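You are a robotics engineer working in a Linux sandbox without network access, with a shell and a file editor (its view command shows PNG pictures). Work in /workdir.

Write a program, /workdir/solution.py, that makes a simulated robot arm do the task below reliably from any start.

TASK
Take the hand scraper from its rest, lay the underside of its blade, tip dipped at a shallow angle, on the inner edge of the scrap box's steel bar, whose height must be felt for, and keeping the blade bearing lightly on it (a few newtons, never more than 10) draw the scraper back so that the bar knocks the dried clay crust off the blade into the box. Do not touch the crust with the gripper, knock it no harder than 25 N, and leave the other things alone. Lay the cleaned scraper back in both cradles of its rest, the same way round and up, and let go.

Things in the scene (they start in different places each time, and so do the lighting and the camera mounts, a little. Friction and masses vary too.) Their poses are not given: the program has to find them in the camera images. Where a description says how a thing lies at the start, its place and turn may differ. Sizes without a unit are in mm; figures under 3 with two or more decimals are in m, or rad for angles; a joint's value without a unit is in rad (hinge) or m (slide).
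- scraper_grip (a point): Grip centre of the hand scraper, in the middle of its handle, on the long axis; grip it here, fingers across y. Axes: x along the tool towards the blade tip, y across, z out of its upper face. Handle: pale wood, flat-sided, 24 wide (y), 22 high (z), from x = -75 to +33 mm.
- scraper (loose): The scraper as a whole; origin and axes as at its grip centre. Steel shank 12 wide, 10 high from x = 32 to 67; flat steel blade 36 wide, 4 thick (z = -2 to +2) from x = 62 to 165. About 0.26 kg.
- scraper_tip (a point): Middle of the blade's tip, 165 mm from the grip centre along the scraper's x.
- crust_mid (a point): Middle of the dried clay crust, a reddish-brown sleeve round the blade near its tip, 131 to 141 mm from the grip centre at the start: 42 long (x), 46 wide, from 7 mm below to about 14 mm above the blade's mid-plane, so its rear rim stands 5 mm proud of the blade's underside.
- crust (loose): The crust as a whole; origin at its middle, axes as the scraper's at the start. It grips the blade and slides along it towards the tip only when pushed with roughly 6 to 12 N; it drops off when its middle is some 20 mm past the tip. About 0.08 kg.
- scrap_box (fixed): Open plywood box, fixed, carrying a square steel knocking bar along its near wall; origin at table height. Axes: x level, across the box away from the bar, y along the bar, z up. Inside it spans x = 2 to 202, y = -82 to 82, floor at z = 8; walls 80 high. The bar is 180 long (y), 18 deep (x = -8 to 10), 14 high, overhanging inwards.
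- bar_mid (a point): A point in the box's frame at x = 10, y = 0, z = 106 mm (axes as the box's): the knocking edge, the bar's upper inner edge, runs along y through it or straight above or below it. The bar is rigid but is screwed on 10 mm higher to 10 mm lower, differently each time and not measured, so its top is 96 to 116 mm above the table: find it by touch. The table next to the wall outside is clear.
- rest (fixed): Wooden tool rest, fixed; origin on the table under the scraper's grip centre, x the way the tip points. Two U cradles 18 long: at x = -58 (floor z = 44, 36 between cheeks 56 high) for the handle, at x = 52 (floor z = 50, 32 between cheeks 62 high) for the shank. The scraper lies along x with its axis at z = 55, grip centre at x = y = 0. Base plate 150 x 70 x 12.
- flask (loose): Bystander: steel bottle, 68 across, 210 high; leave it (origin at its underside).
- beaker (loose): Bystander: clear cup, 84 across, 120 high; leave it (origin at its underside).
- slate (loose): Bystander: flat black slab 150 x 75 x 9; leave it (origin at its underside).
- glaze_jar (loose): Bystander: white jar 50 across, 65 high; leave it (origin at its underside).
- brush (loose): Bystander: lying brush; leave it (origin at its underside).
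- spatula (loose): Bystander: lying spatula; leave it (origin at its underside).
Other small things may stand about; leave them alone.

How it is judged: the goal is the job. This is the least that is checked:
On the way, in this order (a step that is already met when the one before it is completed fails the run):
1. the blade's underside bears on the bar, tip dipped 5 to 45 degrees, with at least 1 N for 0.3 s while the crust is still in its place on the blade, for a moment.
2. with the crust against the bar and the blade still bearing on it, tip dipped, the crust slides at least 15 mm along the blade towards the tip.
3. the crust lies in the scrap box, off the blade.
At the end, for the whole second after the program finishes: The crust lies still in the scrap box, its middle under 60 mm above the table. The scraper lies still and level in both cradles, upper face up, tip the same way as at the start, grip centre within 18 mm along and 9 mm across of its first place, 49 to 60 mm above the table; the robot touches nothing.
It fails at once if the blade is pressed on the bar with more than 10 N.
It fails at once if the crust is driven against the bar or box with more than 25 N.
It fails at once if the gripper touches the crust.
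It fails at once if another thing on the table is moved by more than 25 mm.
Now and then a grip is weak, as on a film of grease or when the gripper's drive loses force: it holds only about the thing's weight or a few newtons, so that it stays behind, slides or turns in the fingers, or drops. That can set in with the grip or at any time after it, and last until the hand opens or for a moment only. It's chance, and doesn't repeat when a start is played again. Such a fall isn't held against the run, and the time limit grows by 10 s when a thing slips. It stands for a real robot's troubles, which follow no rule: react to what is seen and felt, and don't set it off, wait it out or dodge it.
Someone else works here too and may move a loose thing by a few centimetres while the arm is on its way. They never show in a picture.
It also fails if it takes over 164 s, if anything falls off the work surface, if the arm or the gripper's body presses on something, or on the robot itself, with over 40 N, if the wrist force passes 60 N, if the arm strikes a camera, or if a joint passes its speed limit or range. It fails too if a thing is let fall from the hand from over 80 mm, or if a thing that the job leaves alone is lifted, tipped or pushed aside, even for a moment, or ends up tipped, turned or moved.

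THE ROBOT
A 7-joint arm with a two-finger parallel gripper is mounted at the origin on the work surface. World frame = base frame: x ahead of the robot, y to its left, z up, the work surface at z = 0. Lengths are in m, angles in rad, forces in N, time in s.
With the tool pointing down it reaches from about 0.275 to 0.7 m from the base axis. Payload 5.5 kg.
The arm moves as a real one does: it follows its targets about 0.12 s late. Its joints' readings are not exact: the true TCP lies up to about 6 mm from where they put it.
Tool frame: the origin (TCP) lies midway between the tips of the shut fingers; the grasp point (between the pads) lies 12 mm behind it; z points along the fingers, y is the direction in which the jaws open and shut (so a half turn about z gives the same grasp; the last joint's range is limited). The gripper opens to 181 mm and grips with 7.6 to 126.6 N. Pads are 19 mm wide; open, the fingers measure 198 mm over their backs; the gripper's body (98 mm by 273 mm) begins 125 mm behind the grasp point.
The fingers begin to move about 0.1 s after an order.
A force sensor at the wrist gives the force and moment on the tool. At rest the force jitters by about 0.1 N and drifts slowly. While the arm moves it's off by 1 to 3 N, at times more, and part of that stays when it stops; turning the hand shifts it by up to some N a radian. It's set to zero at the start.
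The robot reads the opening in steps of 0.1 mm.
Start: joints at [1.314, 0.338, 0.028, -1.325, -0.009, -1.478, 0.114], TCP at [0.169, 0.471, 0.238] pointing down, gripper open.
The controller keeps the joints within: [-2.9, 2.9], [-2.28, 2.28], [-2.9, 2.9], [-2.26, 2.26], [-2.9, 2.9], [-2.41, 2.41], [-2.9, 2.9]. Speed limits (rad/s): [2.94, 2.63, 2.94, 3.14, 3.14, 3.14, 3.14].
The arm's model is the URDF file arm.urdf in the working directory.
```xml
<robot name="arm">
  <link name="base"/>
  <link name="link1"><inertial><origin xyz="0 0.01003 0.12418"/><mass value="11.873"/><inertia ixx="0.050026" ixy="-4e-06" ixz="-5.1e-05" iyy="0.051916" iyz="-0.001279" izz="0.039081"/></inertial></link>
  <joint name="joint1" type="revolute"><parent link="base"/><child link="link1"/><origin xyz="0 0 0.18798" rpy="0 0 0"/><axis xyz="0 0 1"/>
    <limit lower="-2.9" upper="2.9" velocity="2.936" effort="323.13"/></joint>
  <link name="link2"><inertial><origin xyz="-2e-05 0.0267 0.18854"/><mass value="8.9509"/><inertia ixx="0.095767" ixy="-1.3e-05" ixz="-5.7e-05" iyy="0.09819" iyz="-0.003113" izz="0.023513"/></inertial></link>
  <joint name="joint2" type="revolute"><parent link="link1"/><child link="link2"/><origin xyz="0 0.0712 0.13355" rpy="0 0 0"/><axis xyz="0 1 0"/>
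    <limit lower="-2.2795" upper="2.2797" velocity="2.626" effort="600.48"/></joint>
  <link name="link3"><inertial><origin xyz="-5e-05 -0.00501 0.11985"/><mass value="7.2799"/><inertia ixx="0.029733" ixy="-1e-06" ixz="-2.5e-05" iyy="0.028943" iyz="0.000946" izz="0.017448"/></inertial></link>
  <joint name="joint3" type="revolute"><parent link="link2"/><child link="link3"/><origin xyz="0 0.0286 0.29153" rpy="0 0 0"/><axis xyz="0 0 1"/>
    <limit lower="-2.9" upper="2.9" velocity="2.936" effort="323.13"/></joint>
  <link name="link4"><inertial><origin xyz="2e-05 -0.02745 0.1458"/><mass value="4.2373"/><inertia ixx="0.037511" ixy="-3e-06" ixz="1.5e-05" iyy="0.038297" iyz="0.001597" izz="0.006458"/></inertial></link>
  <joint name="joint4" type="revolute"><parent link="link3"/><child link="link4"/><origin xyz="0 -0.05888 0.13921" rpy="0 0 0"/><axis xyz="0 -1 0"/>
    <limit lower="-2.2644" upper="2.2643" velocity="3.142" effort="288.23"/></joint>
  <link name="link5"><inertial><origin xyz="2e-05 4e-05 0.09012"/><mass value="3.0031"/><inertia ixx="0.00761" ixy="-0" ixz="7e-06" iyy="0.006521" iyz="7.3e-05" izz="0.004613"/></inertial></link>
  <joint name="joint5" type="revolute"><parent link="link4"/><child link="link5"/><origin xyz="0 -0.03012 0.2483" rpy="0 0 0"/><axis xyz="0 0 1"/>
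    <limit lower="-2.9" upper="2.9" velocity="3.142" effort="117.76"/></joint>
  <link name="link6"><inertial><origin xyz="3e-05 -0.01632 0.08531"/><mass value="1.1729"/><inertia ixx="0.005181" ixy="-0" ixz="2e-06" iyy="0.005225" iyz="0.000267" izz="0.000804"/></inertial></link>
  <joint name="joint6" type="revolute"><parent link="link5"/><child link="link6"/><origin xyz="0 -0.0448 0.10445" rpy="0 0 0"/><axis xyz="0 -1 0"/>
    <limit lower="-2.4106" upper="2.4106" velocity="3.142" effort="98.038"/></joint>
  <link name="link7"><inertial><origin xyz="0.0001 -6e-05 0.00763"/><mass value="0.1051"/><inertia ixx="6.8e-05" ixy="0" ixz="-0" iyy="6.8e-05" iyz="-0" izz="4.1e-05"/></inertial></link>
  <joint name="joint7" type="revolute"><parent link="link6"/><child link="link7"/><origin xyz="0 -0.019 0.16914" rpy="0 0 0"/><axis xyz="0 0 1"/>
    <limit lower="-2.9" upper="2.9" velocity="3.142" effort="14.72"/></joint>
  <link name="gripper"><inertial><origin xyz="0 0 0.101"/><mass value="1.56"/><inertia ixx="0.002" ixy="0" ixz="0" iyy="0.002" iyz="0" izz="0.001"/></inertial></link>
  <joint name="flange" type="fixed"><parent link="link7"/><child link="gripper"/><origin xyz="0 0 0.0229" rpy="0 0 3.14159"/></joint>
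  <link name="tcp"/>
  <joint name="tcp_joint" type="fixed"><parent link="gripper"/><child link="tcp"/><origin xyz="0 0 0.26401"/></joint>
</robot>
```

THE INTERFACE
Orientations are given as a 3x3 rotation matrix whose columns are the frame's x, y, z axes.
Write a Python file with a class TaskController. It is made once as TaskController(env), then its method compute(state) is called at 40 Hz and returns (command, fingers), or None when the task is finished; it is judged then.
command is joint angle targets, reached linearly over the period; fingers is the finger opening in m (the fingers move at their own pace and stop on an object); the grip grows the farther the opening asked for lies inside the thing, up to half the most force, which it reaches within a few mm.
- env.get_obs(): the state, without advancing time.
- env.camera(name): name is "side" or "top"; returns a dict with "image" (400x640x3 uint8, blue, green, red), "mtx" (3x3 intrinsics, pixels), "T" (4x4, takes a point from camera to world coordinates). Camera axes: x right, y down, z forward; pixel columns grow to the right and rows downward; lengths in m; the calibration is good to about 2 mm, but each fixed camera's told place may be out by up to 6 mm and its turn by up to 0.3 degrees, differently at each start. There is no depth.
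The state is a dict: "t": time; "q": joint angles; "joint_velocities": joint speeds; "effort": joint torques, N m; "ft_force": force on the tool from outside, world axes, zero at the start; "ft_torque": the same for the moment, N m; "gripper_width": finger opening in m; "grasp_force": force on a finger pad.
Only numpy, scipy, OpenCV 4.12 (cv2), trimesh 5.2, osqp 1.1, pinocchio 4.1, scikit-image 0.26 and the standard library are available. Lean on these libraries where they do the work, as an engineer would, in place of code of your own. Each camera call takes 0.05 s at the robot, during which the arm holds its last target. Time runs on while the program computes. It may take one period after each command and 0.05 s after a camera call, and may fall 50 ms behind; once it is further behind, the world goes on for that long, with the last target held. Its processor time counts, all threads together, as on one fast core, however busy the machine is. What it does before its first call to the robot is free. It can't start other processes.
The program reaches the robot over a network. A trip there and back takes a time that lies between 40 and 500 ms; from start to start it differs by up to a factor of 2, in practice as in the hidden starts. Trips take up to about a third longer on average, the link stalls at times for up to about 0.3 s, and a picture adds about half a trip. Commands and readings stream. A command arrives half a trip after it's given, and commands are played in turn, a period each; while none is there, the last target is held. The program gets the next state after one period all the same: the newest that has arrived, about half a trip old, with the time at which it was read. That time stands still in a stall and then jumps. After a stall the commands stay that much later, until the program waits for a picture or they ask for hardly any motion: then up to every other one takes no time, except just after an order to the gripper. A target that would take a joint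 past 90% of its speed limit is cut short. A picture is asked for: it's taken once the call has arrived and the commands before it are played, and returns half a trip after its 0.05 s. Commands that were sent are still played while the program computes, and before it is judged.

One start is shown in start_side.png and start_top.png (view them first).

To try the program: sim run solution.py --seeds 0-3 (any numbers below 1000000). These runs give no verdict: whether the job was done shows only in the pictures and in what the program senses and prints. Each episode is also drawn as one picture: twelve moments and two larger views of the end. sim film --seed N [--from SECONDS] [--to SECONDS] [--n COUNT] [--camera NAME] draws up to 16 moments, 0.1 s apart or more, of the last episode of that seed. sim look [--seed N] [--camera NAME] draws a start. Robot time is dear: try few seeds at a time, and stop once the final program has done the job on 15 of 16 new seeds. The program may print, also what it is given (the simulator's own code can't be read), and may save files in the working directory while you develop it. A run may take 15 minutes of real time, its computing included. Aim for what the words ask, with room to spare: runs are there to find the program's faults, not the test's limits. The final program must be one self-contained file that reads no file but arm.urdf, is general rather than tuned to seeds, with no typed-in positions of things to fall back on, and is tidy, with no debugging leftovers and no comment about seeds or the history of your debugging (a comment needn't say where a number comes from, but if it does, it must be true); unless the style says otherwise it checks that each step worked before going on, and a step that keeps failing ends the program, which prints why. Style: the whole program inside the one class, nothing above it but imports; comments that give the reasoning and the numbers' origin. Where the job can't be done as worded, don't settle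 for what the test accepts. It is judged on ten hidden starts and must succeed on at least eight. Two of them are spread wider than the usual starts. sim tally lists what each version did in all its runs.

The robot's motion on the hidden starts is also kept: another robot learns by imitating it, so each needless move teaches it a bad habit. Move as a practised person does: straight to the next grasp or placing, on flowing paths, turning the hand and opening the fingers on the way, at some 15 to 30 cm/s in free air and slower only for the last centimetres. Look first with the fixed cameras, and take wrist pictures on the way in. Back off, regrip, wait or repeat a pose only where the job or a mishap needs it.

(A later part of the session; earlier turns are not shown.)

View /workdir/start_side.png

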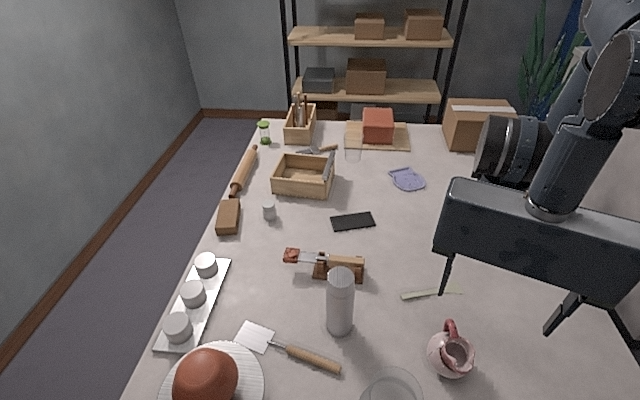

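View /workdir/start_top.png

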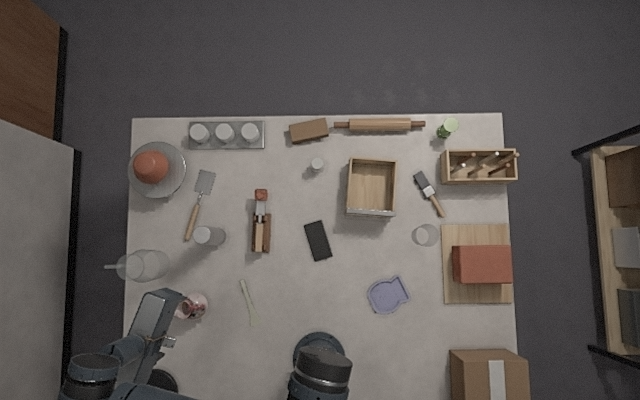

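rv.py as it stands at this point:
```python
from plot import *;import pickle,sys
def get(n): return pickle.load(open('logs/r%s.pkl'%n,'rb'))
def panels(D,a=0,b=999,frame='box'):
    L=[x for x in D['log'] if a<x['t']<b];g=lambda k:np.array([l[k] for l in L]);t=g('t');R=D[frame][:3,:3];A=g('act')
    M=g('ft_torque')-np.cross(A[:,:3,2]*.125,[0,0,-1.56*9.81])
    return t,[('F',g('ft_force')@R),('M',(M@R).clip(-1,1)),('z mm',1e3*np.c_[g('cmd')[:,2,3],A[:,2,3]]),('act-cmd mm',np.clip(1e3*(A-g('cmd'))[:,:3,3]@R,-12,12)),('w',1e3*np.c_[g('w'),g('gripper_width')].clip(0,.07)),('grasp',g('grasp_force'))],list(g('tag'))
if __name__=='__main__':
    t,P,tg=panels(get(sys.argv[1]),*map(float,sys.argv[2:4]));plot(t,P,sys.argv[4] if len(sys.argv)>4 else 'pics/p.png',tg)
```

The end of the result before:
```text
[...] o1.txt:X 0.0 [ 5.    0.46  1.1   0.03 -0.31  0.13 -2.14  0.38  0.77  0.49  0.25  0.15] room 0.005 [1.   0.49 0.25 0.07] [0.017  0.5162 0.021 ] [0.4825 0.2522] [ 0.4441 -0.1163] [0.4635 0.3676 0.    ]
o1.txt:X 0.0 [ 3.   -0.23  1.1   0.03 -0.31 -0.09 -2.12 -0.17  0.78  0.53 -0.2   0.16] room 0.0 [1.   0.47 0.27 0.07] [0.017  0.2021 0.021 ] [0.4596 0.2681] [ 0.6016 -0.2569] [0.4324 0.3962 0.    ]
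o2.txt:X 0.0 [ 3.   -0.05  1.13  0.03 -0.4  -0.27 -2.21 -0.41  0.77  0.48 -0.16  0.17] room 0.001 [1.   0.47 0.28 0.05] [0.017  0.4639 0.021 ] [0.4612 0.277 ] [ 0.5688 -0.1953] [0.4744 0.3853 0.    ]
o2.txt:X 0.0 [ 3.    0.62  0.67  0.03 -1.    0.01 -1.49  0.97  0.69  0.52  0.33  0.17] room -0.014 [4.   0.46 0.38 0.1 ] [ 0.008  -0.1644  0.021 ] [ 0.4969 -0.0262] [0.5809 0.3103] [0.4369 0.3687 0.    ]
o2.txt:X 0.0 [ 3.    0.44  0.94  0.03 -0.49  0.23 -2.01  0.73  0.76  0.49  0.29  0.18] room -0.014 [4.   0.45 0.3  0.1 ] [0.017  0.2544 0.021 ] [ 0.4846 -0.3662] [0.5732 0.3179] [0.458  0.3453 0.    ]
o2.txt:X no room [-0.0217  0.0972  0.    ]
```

```bash
cd /workdir; sed -n 1,480p solution.py; awk 'length>125{print FILENAME": "FNR": "length}' solution.py
```

```text
import contextlib
import itertools

import cv2
import numpy as np
import pinocchio as pin
from scipy.ndimage import convolve1d
from scipy.optimize import least_squares


class TaskController:
    """Knocks the clay crust off a hand scraper on the scrap box's bar and puts the scraper back.

    The job is a generator (`job`) that sets `target` (the TCP pose) and `opening`, and yields once a
    period. Three measured facts shape it:
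    - An order shows in the readings only 0.6 to 1 s later, and the blade on the bar is as stiff as
      7 N/mm, so feedback alone cannot keep the force under 10 N. The grip is therefore eased until it
      acts as a friction clutch: at about 5 N the scraper pivots between the pads. The pivot is counted.
    - A joint that reverses sticks for up to 8 mrad, some 4 mm at the blade. The search for the bar is
      shaped so that shoulder and elbow keep their direction into the stroke.
    - Cameras and joint readings together can put the hand 9 mm off sideways, more than the cradle's
      6 mm of play, so the closing fingers measure where the handle really is.
    """

    DT = 0.025
    FAST = 0.25             # m/s in free air
    CARRY = 0.168           # TCP height at which the tip would clear the slate even if it swung down
    HANDLE = 0.024          # the handle's width
    OPEN = 0.060            # 18 mm either side of the handle
    TIP = 0.165             # grip centre to tip
    RIM = 0.021             # the crust's middle to its rear rim

    # Pad forces. The pads were measured to hold about 0.011 N m about the jaw axis per newton, and the
    # crusted scraper's weight exerts 0.175 N m.
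    FIRM = 63.0             # the most the gripper gives
    CLUTCH = 32.0           # pivots at (0.35 + 0.175) N m / 0.1 m, about 5 N on the bar
    SEATING = 20.0          # still holds the scraper level, but lets whatever it is set on turn it
    GRIP_RATE = 35e3        # N per m of opening asked for inside the handle (measured)

    DIP = np.radians(15)    # the search and the pivot take 3 to 6 degrees off this
    BEARING = 4.5           # N wanted between blade and bar
    FEEL_FROM, FEEL_TO = 0.125, 0.082   # the bar's 96 to 116 mm, widened for arm error and sag in the grip
    # Somewhat less than half the angle for which each joint was seen to stick when it reverses.
    SLACK = np.array([2.5, 3.0, 3.0, 3.5, 2.5, 2.5, 2.0]) * 1e-3

    # Shapes are lists of blocks: material, drawing order, then x, y and z ranges in mm. Sizes are from
    # the task; the thickness of the walls and cheeks is judged from the pictures.
    REST = [("dark", 0, -75, 75, -35, 35, 0, 12),
            ("dark", 1, -67, -49, -24, 24, 12, 44), ("dark", 1, 43, 61, -22, 22, 12, 50),
            ("dark", 2, -67, -49, 18, 24, 44, 56), ("dark", 2, -67, -49, -24, -18, 44, 56),
            ("dark", 2, 43, 61, 16, 22, 50, 62), ("dark", 2, 43, 61, -22, -16, 50, 62)]
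    BOX = [("ply", 0, 2, 202, -82, 82, 0, 8), ("ply", 1, 202, 210, -90, 90, 0, 80),
           ("ply", 1, -6, 2, -90, 90, 0, 92), ("ply", 1, 2, 202, 82, 90, 0, 80),
           ("ply", 1, 2, 202, -90, -82, 0, 80), ("steel", 2, -8, 10, -90, 90, 92, 106)]
    # In the tool frame. The pictures show the gripper's body as a housing about 62 mm thick with a
    # narrow bracket on one side; the last block is the fingers, opened to OPEN.
    HAND = [("housing", 0, -34, 34, -137, 137, -264, -137), ("bracket", 0, -80, 0, -25, 25, -230, -125),
            ("fingers", 0, -14, 14, -45, 45, -137, 0)]
    # Rough colours of the materials in the first two channels of a picture's "tint".
    TINT = {"dark": (0.55, 0.6), "pale": (0.4, 0.33), "steel": (-0.05, 0.0),
            "clay": (0.65, 0.95), "ply": (0.42, 0.25)}
    CORNERS = np.array(list(itertools.product((0, 1), repeat=3)))
    FACES = np.array([[0, 1, 3, 2], [4, 6, 7, 5], [0, 4, 5, 1], [2, 3, 7, 6], [0, 2, 6, 4], [1, 5, 7, 3]])

    class Failed(Exception):
        """The job cannot go on."""

    class Mishap(Exception):
        """The scraper is not in the hand as it should be: set it down, look, and take it again."""

    def __init__(self, env):
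        cv2.setNumThreads(1)
        self.env = env
        self.model = pin.buildModelFromUrdf("arm.urdf")
        self.data = self.model.createData()
        self.tcp = self.model.getFrameId("tcp")
        self.readings = []
        self.friction = np.zeros(7)
        self.lead = np.zeros(7)
        self.opening = self.OPEN
        self.camera_shift = {"top": np.zeros(2), "side": np.zeros(2)}
        self.script = self.job()

    def compute(self, state):
        if not self.readings:
            self.q = np.array(state["q"])
            self.start = self.target = self.fk(self.q)
        if not self.readings or state["t"] > self.now["t"]:    # a stalled link repeats its last state
            self.now = dict(state, pose=self.fk(state["q"]))
            self.readings.append(self.now)
        try:
            next(self.script)
        except StopIteration:
            return None
        except self.Failed as why:
            print("Stopped:", why)
            return None
        return self.servo(), self.opening

    # ------------------------------------------------------------------ the job

    def job(self):
        self.survey()
        self.seat = scraper = self.rest @ self.at(z=0.055)
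        for attempt in range(5):
            self.support = None     # what the scraper is over: None, "bar" or "seat"
            self.carried = None     # once it is lifted: the wrist's Fz and `sag` with it in the hand
            try:
                scraper = yield from self.pick(scraper)
                if attempt == 0:
                    self.seat = scraper
                if self.crust:
                    yield from self.scrape()
                # The blade's shoulder starts 1 mm ahead of the front cheeks and the handle 10 mm behind
                # them. Aim between, and further forward after a second grasp, which is less well known.
                yield from self.put_back(0.004 if attempt == 0 else 0.006)
                if attempt == 0:
                    break
            except self.Mishap as what:
                print(f"Mishap at {self.now['t']:.1f} s: {what}")
                yield from self.set_down()
            scraper = yield from self.look_again()
            if not self.crust and self.seated(scraper):
                break
        else:
            raise self.Failed("the scraper was not cleaned and put back in five attempts")
        print("Done." if self.crust_in_box() else "Done by feel; the crust cannot be seen in the box.")

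    def pick(self, scraper):
        """Grip the scraper and lift it just clear. Returns its pose as corrected by touch."""
        self.plan(scraper)
        grasp = self.hand(scraper)
        low = max(0, 0.018 - grasp[2, 3])       # only after a mishap: the slate or the rest's plate may be under a finger
        self.opening = self.OPEN
        yield from self.glide(self.cross([(self.above(grasp, 0.10), self.FAST), (self.above(grasp, 0.025 + low), 0.2),
                                          (self.above(grasp, low), 0.07)], 0.16))
        if low:
            yield from self.feel_down(grasp[2, 3])
            self.hold[2] -= self.target[2, 3] - grasp[2, 3]
        for _ in range(3):
            scraper, empty = yield from self.close_on(scraper)
            try:
                # Forwards as well as up, lest the blade's shoulder catch on the cheeks. Slowly, so that
                # a weak grip is noticed while the scraper can still be lowered into the same place.
                self.check_grip()
                yield from self.glide([(self.hand(scraper @ self.at(0.004, 0, 0.005)), 0.02),
                                       (self.hand(scraper @ self.at(0.005, 0, 0.014)), 0.03)], self.check_grip)
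                yield from self.until(lambda: self.arrived(0.004))
                self.check_grip()
                if empty - self.recent("ft_force")[2] < 1.6:    # it weighs 3.3 N, 2.5 N when clean
                    raise self.Mishap("the scraper stayed behind")
            except self.Mishap as what:
                print(f"Gripping again at {self.now['t']:.1f} s: {what}")
                self.squeeze(self.SEATING)
                yield from self.glide([(self.hand(scraper @ self.at(0.003)), 0.03)])
                yield from self.let_go()
                yield from self.glide([(self.hand(scraper), 0.05)])
                continue
            self.snug = self.now["gripper_width"] + 0.0003
            self.carried = self.recent("ft_force")[2], self.sag(5)
            return scraper
        raise self.Failed("the scraper could not be lifted in three tries")

    def feel_down(self, z):
        """Lower the open hand to height z, or to just above whatever it meets first."""
        yield from self.until(lambda: self.arrived(0.003))
        free = self.recent("ft_force")[2]
        for self.target in self.route([(self.above(self.target, z - self.target[2, 3]), 0.0015)]):
            yield       # the bare arm is as stiff as 20 N/mm, hence 1.5 mm/s
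            if self.now["ft_force"][2] > free + 3:
                yield from self.glide([(self.above(self.now["pose"], 0.0015), 0.02)])
                return

    def close_on(self, scraper):
        """Close the fingers, centring the hand on the handle. Returns its pose and the empty hand's Fz."""
        first = len(self.readings)
        # Stopping short of the handle's width keeps a finger from jamming it against a cheek. The width
        # at which a pad first touches tells how far off it is, and the wrist moment on which side.
        for stop in (0.030, 0.027):
            yield from self.close_to(stop)
            yield from self.until(lambda: self.recent("gripper_width", 5) < stop + 0.0007)
            closing = [r for r in self.readings[first:] if r["gripper_width"] < self.OPEN - 0.002]
            if not closing:
                raise self.Mishap("the fingers are blocked")
            touch = next((i for i, r in enumerate(closing) if r["grasp_force"] > 0.005), len(closing))
            force, moment = (np.median([r[key] for r in closing[:max(touch, 1)]], axis=0)
                             for key in ("ft_force", "ft_torque"))
            if touch == len(closing):
                break
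            side = max(((r["ft_torque"] - moment) @ scraper[:3, 0] for r in closing[touch:]), key=abs)
            if abs(side) > 0.12:    # well above the moment's jitter at rest
                scraper = scraper @ self.at(y=np.sign(side) * (closing[touch]["gripper_width"] - self.HANDLE) / 2)
                yield from self.glide([(self.hand(scraper), 0.05)])
                break
        yield from self.close_to(self.HANDLE - 0.006)
        yield from self.until(lambda: self.recent("grasp_force", 5) > 0.9 * self.FIRM, 1.5)
        width = self.now["gripper_width"]
        if abs(width - 0.022) < 0.0008:     # the handle's height
            yield from self.let_go()
            raise self.Failed("the scraper has fallen on its side, and this hand cannot turn it over")
        if not self.HANDLE - 0.0012 < width < self.HANDLE + 0.003:
            raise self.Mishap(f"the fingers closed to {width * 1000:.1f} mm, which is not the handle's width")
        self.snug = width + 0.0003      # the pads give about 0.3 mm under the full grip
        jam = (self.recent("ft_force") - force) @ scraper[:3, 1]
        if abs(jam) > 10:               # more than the scraper's friction: it is pressed against a cheek
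            scraper = scraper @ self.at(y=np.sign(jam) * 0.005)
            yield from self.glide([(self.hand(scraper), 0.05)])
        return scraper, force[2]

    def feel_for_bar(self, x):
        """Lower the blade, its point x over the bar's edge, until it touches.

        Returns the height and dip last asked for and the wrist force just before the touch.
        """
        height, dip = self.FEEL_FROM, self.DIP
        ready = self.hand(self.on_bar(x, height, dip))

        def watch():
            over_bar = self.distance(self.now["pose"], ready) < 0.05
            self.support = "bar" if over_bar else None
            self.check_grip()
            self.check_level()
            # Eased gradually, and in time for a blade that hangs lower than thought.
            self.squeeze(np.interp(self.distance(self.target, ready), [0.01, 0.12], [self.CLUTCH, self.FIRM]))

        yield from self.glide(self.cross([(self.above(ready, 0.04), self.FAST), (ready, 0.12)], self.CARRY), watch)
        seen = None
        while height > self.FEEL_TO:
            # 4 mm/s sinks about 3 mm, 2 degrees of pivot, before the touch is known. Flattening the blade
            # meanwhile takes the wrist (0.45 m up) back 0.7 mm per mm, the way it will go in the stroke.
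            height -= 0.004 * self.DT
            dip -= 0.004 * self.DT * 0.7 / 0.45
            self.target = self.hand(self.on_bar(x, height, dip))
            yield
            watch()
            if seen is None and self.arrived(0.008):
                seen = len(self.readings)
            if seen is not None and len(self.readings) > seen + 4:
                # The sensor's zero wanders, so it is taken from the second before the last few readings;
                # but it was never seen more than 1.3 N from its value at the lift.
                zero = np.median([r["ft_force"] for r in self.readings[-46:-6]], axis=0)
                zero[2] = min(zero[2], self.carried[0] + 1.3)
                if self.recent("ft_force", 5)[2] - zero[2] > 1.5:
                    return height, dip, zero
        self.support = None
        raise self.Mishap("the blade did not meet the bar")

    def scrape(self):
        """Lay the blade on the bar and draw it back along its own length until the crust is off."""
        rim = self.crust - self.RIM
        x = rim - 0.017         # about midway between the shank's end and the crust
        height, dip, zero = yield from self.feel_for_bar(x)
        bar = self.edge_on_blade()[1]
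        speed, sinking, met, resisted, bore = 0.0, 0.004, None, [], self.now["t"]
        while x < self.TIP + 0.05:
            # Whatever the hand has sunk beyond the touch has turned the scraper in the pads.
            sunk = bar - 0.0004 - height
            if sunk > 0 and x < self.TIP:
                turn = sunk / (x - self.hold[0])
                self.hold[1] += turn
                dip, height = dip - turn, height + sunk
            along, _, bearing = (self.recent("ft_force", 3) - zero) @ self.on_bar(x, height, dip)[:3, :3]
            resistance = along - 0.7 * bearing      # less the blade's friction (measured: 0.4 to 0.7)
            where = self.edge_on_blade()[0]
            if met is None and resistance > 3.5:    # the crust needs 6 N at least
                met = where
            if met is not None:
                resisted.append(resistance)
                if resistance < 0.4 * np.median(resisted) and where - met > self.TIP - rim - 0.008:
                    break
            self.check_grip()
            if bearing > 2.6:       # the scraper's own weight gives under 2 N; more needs a grip that holds
                bore = self.now["t"]
            elif self.now["t"] - bore > 2.2:
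                self.support = "bar" if where < self.TIP - 0.005 else None
                raise self.Mishap("the grip does not hold the blade down")
            # Draw at 12 mm/s, slower if the blade bears too little. Always sink a little, which keeps the
            # clutch loaded, until the tip nears the edge.
            speed += np.clip(np.interp(bearing, [1, 2.6], [0.004, 0.012]) - speed, -0.025 * self.DT, 0.025 * self.DT)
            wanted = np.clip(0.0004 + 0.0003 * (self.BEARING - bearing), -0.0005, 0.0015) * (x < self.TIP - 0.007)
            sinking += (wanted - sinking) * self.DT / 0.15
            x, height = x + speed * self.DT, height - sinking * self.DT
            # The same force on a longer lever needs a tighter clutch: 6 N more per cm.
            self.squeeze(min(self.CLUTCH + 600 * max(0, x - self.hold[0] - 0.1), self.FIRM - 1))
            self.target = self.hand(self.on_bar(x, height, dip))
            yield
        else:
            self.support = None
            raise self.Mishap("the crust was not felt to come off")
        self.crust = None
        self.squeeze(self.FIRM)
        # The resistance was measured to last 2.4 +- 1 mm longer than the crust's way to the tip. If it
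        # lasted longer still, the handle has slid forward in the pads by that much.
        slid = where - met - (self.TIP - rim) - 0.0024
        if slid > 0.004:
            self.hold[0] -= slid

    def put_back(self, forward):
        """Lower the scraper into both cradles, `forward` of its first place, and let go."""
        # 3 mm high, because the handle creeps down the pads by up to that much and the arm is stiff.
        seat = self.hand(self.seat @ self.at(forward, 0, 0.003))
        self.support = None

        def watch():
            up = self.now["pose"][2, 3] - seat[2, 3]
            if self.distance(self.now["pose"], seat) < 0.02 and up < 0.025:
                self.support = "seat"
            else:
                self.check_grip()
                if self.distance(self.now["pose"], seat) < 0.02 and self.recent("ft_force")[2] > self.carried[0] + 7:
                    raise self.Mishap("the scraper touched down too high")
            self.squeeze(np.interp(self.distance(self.target, seat), [0.005, 0.12], [self.SEATING, self.FIRM]))

        down = [(self.above(seat, 0.09), self.FAST), (self.above(seat, 0.02), 0.15), (seat, 0.03)]
        yield from self.glide(self.cross(down, self.CARRY), watch)
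        yield from self.until(lambda: watch() or self.arrived(0.004))
        if self.support != "seat" or self.recent("grasp_force") < 0.5 * self.SEATING:
            raise self.Mishap("the scraper did not reach the cradles in the hand")
        yield from self.let_go()
        yield from self.glide([(self.above(seat, 0.09), 0.2)])

    # ------------------------------------------------------------------ mishaps

    def check_grip(self):
        # A failing drive left 5 N; the brief dips of a handle settling in the pads stayed above 17 N.
        if max(r["grasp_force"] for r in self.readings[-3:]) < 10:
            raise self.Mishap("the grip has lost its force")

    def check_level(self):
        # Grease does not show in the pad force, but a scraper that has swung down has lost most of its
        # 0.175 N m. The median of 0.6 s rides out the jolts of travel.
        if self.recent("ft_force", 9)[2] < self.carried[0] + 1.5 and self.sag(25) < self.carried[1] - 0.09:
            self.support = None
            raise self.Mishap("the scraper has swung down in the fingers")

    def sag(self, n):
        """Median over n readings of the tip-down wrist moment, less what tilting the hand explains."""
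        # 0.265 kg m: first moment of hand and scraper along the tool axis, fitted to the readings.
        return np.median([(np.cross(0.265 * r["pose"][:3, 2], [0, 0, -9.81]) - r["ft_torque"]) @ r["pose"][:3, 1]
                          for r in self.readings[-n:]])

    def set_down(self):
        """Give the scraper a support, if it is still between the fingers, and open the hand."""
        def watch():
            if self.recent("grasp_force", 5) < 0.5:
                raise self.Mishap("the scraper has dropped")
            # A greasy grip needs all its force for as long as the scraper hangs free.
            self.squeeze(force if self.distance(self.target, legs[-1][0]) < 0.21 and self.target[2, 3] < 0.185 else self.FIRM)

        if self.carried and self.support != "seat":
            legs = self.support == "bar" and self.lean_on_bar()
            force, legs = (self.CLUTCH, legs) if legs else (self.SEATING, self.lay_on_table())
            with contextlib.suppress(self.Mishap):
                watch()
                yield from self.glide(legs, watch)
                yield from self.until(lambda: self.arrived(0.004))
        yield from self.let_go()

    def lean_on_bar(self):
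        """Legs that leave the blade on the bar and lower the handle's end to the table, if there is room."""
        grip = self.local(self.box, (self.target @ self.at(z=-self.hold[2]))[:3, 3])
        radius = -0.008 - grip[0]       # from the bar's outer edge
        lowest = np.arcsin(0.097 / (radius + self.hold[0] + 0.075))     # the handle's lower corner is 9 mm down
        options = []
        for lean in np.radians([0, -10, -20, -30]):
            legs = [(self.box @ self.at(-0.008 - radius * np.cos(a), grip[1], 0.108 - radius * np.sin(a), pitch=lean)
                     @ self.at(z=-self.hold[2], roll=np.pi), 0.07) for a in np.linspace(0, lowest, 4)]
            options.append((self.strain(legs[-1][0]), -lean, legs))
        legs = min(options)[2]
        return legs if self.clearance(legs[-1][0]) > 0.005 else None

    def lay_on_table(self):
        """Legs that stand a hanging scraper's tip on a clear place and swing the handle back and down."""
        place = self.clear_place()
        # The arc's centre drifts back 30 mm, since a dragged tip slides where a pushed one would jam.
        arc = [(place @ self.at(self.TIP * (1 - np.cos(a)) + 0.02 * a, 0, max(self.TIP * np.sin(a) - 0.003, 0.009),
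                                roll=np.pi), 0.09) for a in np.linspace(np.pi / 2, 0, 8)]
        return self.cross([(self.above(arc[0][0], 0.08), self.FAST)] + arc, 0.25)

    def look_again(self):
        """Take the arm out of the cameras' way and find the scraper."""
        self.heading = self.yaw(self.target)
        yield from self.glide(self.cross([(self.start, self.FAST)], self.start[2, 3]))
        return self.find_scraper()

    def seated(self, scraper):
        """Whether it lies between the cheeks, with the blade's shoulder and the handle clear of the front cradle."""
        x, y, z = self.local(self.rest, scraper[:3, 3])
        return -0.002 < x < 0.011 and abs(y) < 0.007 and abs(z - 0.055) < 0.002 and scraper[:3, 0] @ self.rest[:3, 0] > 0.999

    # ------------------------------------------------------------------ planning

    def hand(self, scraper, hold=None):
        """TCP pose for a scraper pose. A hold is (place along the handle, lean to the tip, finger depth)."""
        along, lean, depth = self.hold if hold is None else hold
        return scraper @ self.at(along, pitch=lean) @ self.at(z=-depth, roll=np.pi)

    def on_bar(self, x, height, dip, offset=None):
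        """Scraper pose with the point x of its underside on the knocking edge, were that at `height`."""
        offset = self.offset if offset is None else offset
        return self.box @ self.at(0.010, offset, height, pitch=dip) @ self.at(-x, 0, 0.002)

    def edge_on_blade(self):
        """From the joint readings: the blade's x over the knocking edge, and its underside's height there."""
        T = np.linalg.inv(self.box) @ self.now["pose"] @ np.linalg.inv(self.hand(np.eye(4))) @ self.at(z=-0.002)
        x = (0.010 - T[0, 3]) / T[0, 0]
        return x, T[2, 3] + x * T[2, 0]

    def plan(self, scraper):
        """Choose the hold, and the place along the bar, that keep clear of the flask and within reach.

        The flask is taller than the underside of the gripper's long housing is high at the grasp. Where
        it stands close, the hand leans about the jaw axis and, if need be, moves along the handle.
        """
        pitch = -np.arcsin(scraper[2, 0])
        # The extremes of the work at the bar: highest, lowest, and the end of the stroke.
        stroke = [(0.1, self.FEEL_FROM, self.DIP), (0.11, 0.092, self.DIP - 0.05), (0.175, 0.092, self.DIP - 0.05)]
        holds = itertools.product((0, 0.008, 0.017, -0.012, -0.024), np.radians(np.arange(-39, 37, 3)))
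        best = np.inf, None, 0
        for awkward, along, lean in sorted(((a / 0.008) ** 2 + (b / 0.2) ** 2, a, b) for a, b in holds):
            if awkward >= best[0]:
                break
            # Pads that end near the handle's lower edge hold it unsteadily, so the tips go 10 mm past
            # it, but stay 6 mm (the arm's error) off the table.
            hold = (along, lean, min(0.021, scraper[2, 3] - 0.006 - 0.01 * abs(np.sin(lean + pitch))))
            pivoted = np.add(hold, (0, 0.05, 0))    # as it will be after the stroke
            cost = awkward + self.strain(self.hand(scraper, hold)) + self.strain(self.hand(self.seat, pivoted))
            # Leaning back brings the wrist close to the base, where `reach` is too rough: ask the model.
            if cost >= best[0] or lean + pitch < -0.1 and self.ik(self.hand(scraper, hold), self.q, 25)[3] < -2.2:
                continue
            for y in (0, 0.025, -0.025, 0.045, -0.045):
                at_bar = sum(self.strain(self.hand(self.on_bar(*p, y), hold)) for p in stroke) if self.crust else 0
                best = min(best, (cost + at_bar + (y / 0.04) ** 2, hold, y))
        _, hold, self.offset = best
        # The housing's block is 3 mm oversize, so that much overlap is still worth a try.
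        if hold is None or self.clearance(self.hand(scraper, hold)) < -0.003:
            raise self.Failed("there is no room for the gripper at the scraper's handle")
        self.hold = np.array(hold)

    def clearance(self, T):
        """Distance from the gripper at T to the nearest obstacle point; negative inside."""
        bounds, points = self.bounds(self.HAND), self.local(T, self.obstacles)[:, None]
        outside = np.maximum(bounds[..., 0] - points, points - bounds[..., 1])
        return np.min(np.linalg.norm(np.maximum(outside, 0), axis=2) + np.minimum(outside.max(2), 0))

    @staticmethod
    def reach(T):
        """Distance from shoulder to wrist: 0.784 m with the elbow straight, 0.34 m at its other limit."""
        # From the URDF: the wrist is 0.456 m behind the TCP and 0.053 m beside the arm's plane, and the
        # shoulder 0.3215 m up.
        wrist = T[:3, 3] - 0.456 * T[:3, 2]
        return np.sqrt(max(0, wrist[0] ** 2 + wrist[1] ** 2 - 0.053 ** 2) + (wrist[2] - 0.3215) ** 2)

    def strain(self, T):
        """Cost of a TCP pose: nothing unless the elbow is nearly straight or folded, or an obstacle near."""
        reach = self.reach(T)
        return ((max(0, reach - 0.74) / 0.012) ** 3 + (max(0, reach - 0.775) / 0.001) ** 3
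                + (max(0, 0.41 - reach) / 0.015) ** 3 + (max(0, 0.03 - self.clearance(T)) / 0.007) ** 4)

    def above(self, T, height):
        """The pose raised by `height`, giving up as much lean as that would put out of reach."""
        raised = self.at(z=height) @ T
        options = [raised @ self.at(pitch=a) for a in np.arange(0, 0.4, 0.02)]
        return next((pose for pose in options if self.reach(pose) <= max(0.755, self.reach(T))), raised)

    def cross(self, legs, height):
        """Prefix the legs with a crossing at `height`, or higher if the flask is in the way."""
        ends = self.target, legs[0][0]
        if self.distance(*ends) < 0.03:
            return legs
        options = []
        for rise in (0, 0.04, 0.08, 0.12):
            a, b = (self.above(T, max(0, height + rise - T[2, 3])) for T in ends)
            # Bow outwards where the straight way would fold the elbow too far.
            middle = self.at(*(b - a)[:3, 3] / 2) @ a
            middle[:3, :3] = a[:3, :3] @ pin.exp3(pin.log3(a[:3, :3].T @ b[:3, :3]) / 2)
            while self.reach(middle) < min(0.43, self.reach(a), self.reach(b)):
                middle[:2, 3] *= 1.02
            way = [(T, self.FAST) for T in (a, middle, b)] + legs
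            room = [self.clearance(T) for T in self.route(way)[::3]]
solution.py: 348: 126
solution.py: 717: 130
```

```bash
cd /workdir; python - <<'E'
from rv import *
import glob
for f in sorted(glob.glob('logs/r*')):
    D=pickle.load(open(f,'rb'));L=D['log']
    if 'seat' not in D: continue
    L=[x for i,x in enumerate(L) if (i==0 or x['t']>L[i-1]['t']) and 'put_back' in x['stack']]
    if not L: continue
    z=min(x['cmd'][2,3] for x in L);air=[x for x in L if x['grasp_force']>5 and .004<x['act'][2,3]-z<.02];emp=[x for x in L if x['grasp_force']<.01][:6]
    if not air or not emp: continue
    m=lambda Z,k:np.median([x[k] for x in Z],0);T=air[0]['act'];h=air[0]['hold']
    w=(m(emp,'ft_force')-m(air,'ft_force'))[2];M=-(m(air,'ft_torque')-m(emp,'ft_torque'))@T[:3,1]
    print(f[6:-4],len(air),'w %.2f M %.3f'%(w,M),h.round(3),'resid %.3f'%(M-2.55*(.027-h[0]-.265*np.sin(h[1]))))
E
```

```text
18362486283 17 w 2.94 M 0.045 [0.    0.05  0.014] resid 0.010
18446712687 18 w 2.67 M 0.037 [0.    0.056 0.006] resid 0.006
18739062674 18 w 2.84 M -0.138 [-0.01   0.316  0.014] resid -0.023
19538950327 16 w 2.57 M 0.040 [0.    0.054 0.014] resid 0.007
19539873303 15 w 2.80 M 0.040 [0.    0.042 0.014] resid -0.000
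19541875181 16 w 2.16 M 0.026 [0.    0.05  0.014] resid -0.009
19549451040 18 w 2.64 M 0.056 [0.    0.053 0.014] resid 0.023
19576996482 17 w 2.44 M 0.127 [ 0.    -0.036  0.014] resid 0.034
19584461420 16 w 3.23 M 0.045 [0.    0.054 0.014] resid 0.013
19586453284 18 w 3.10 M 0.030 [0.    0.056 0.014] resid -0.001
19590764990 17 w 2.62 M 0.112 [ 0.    -0.062  0.014] resid 0.001
19696102074 16 w 2.19 M 0.192 [ 0.    -0.162  0.021] resid 0.014
19739146728 18 w 2.45 M 0.030 [0.    0.059 0.021] resid 0.002
19783429719 17 w 2.65 M 0.030 [0.    0.054 0.021] resid -0.002
```

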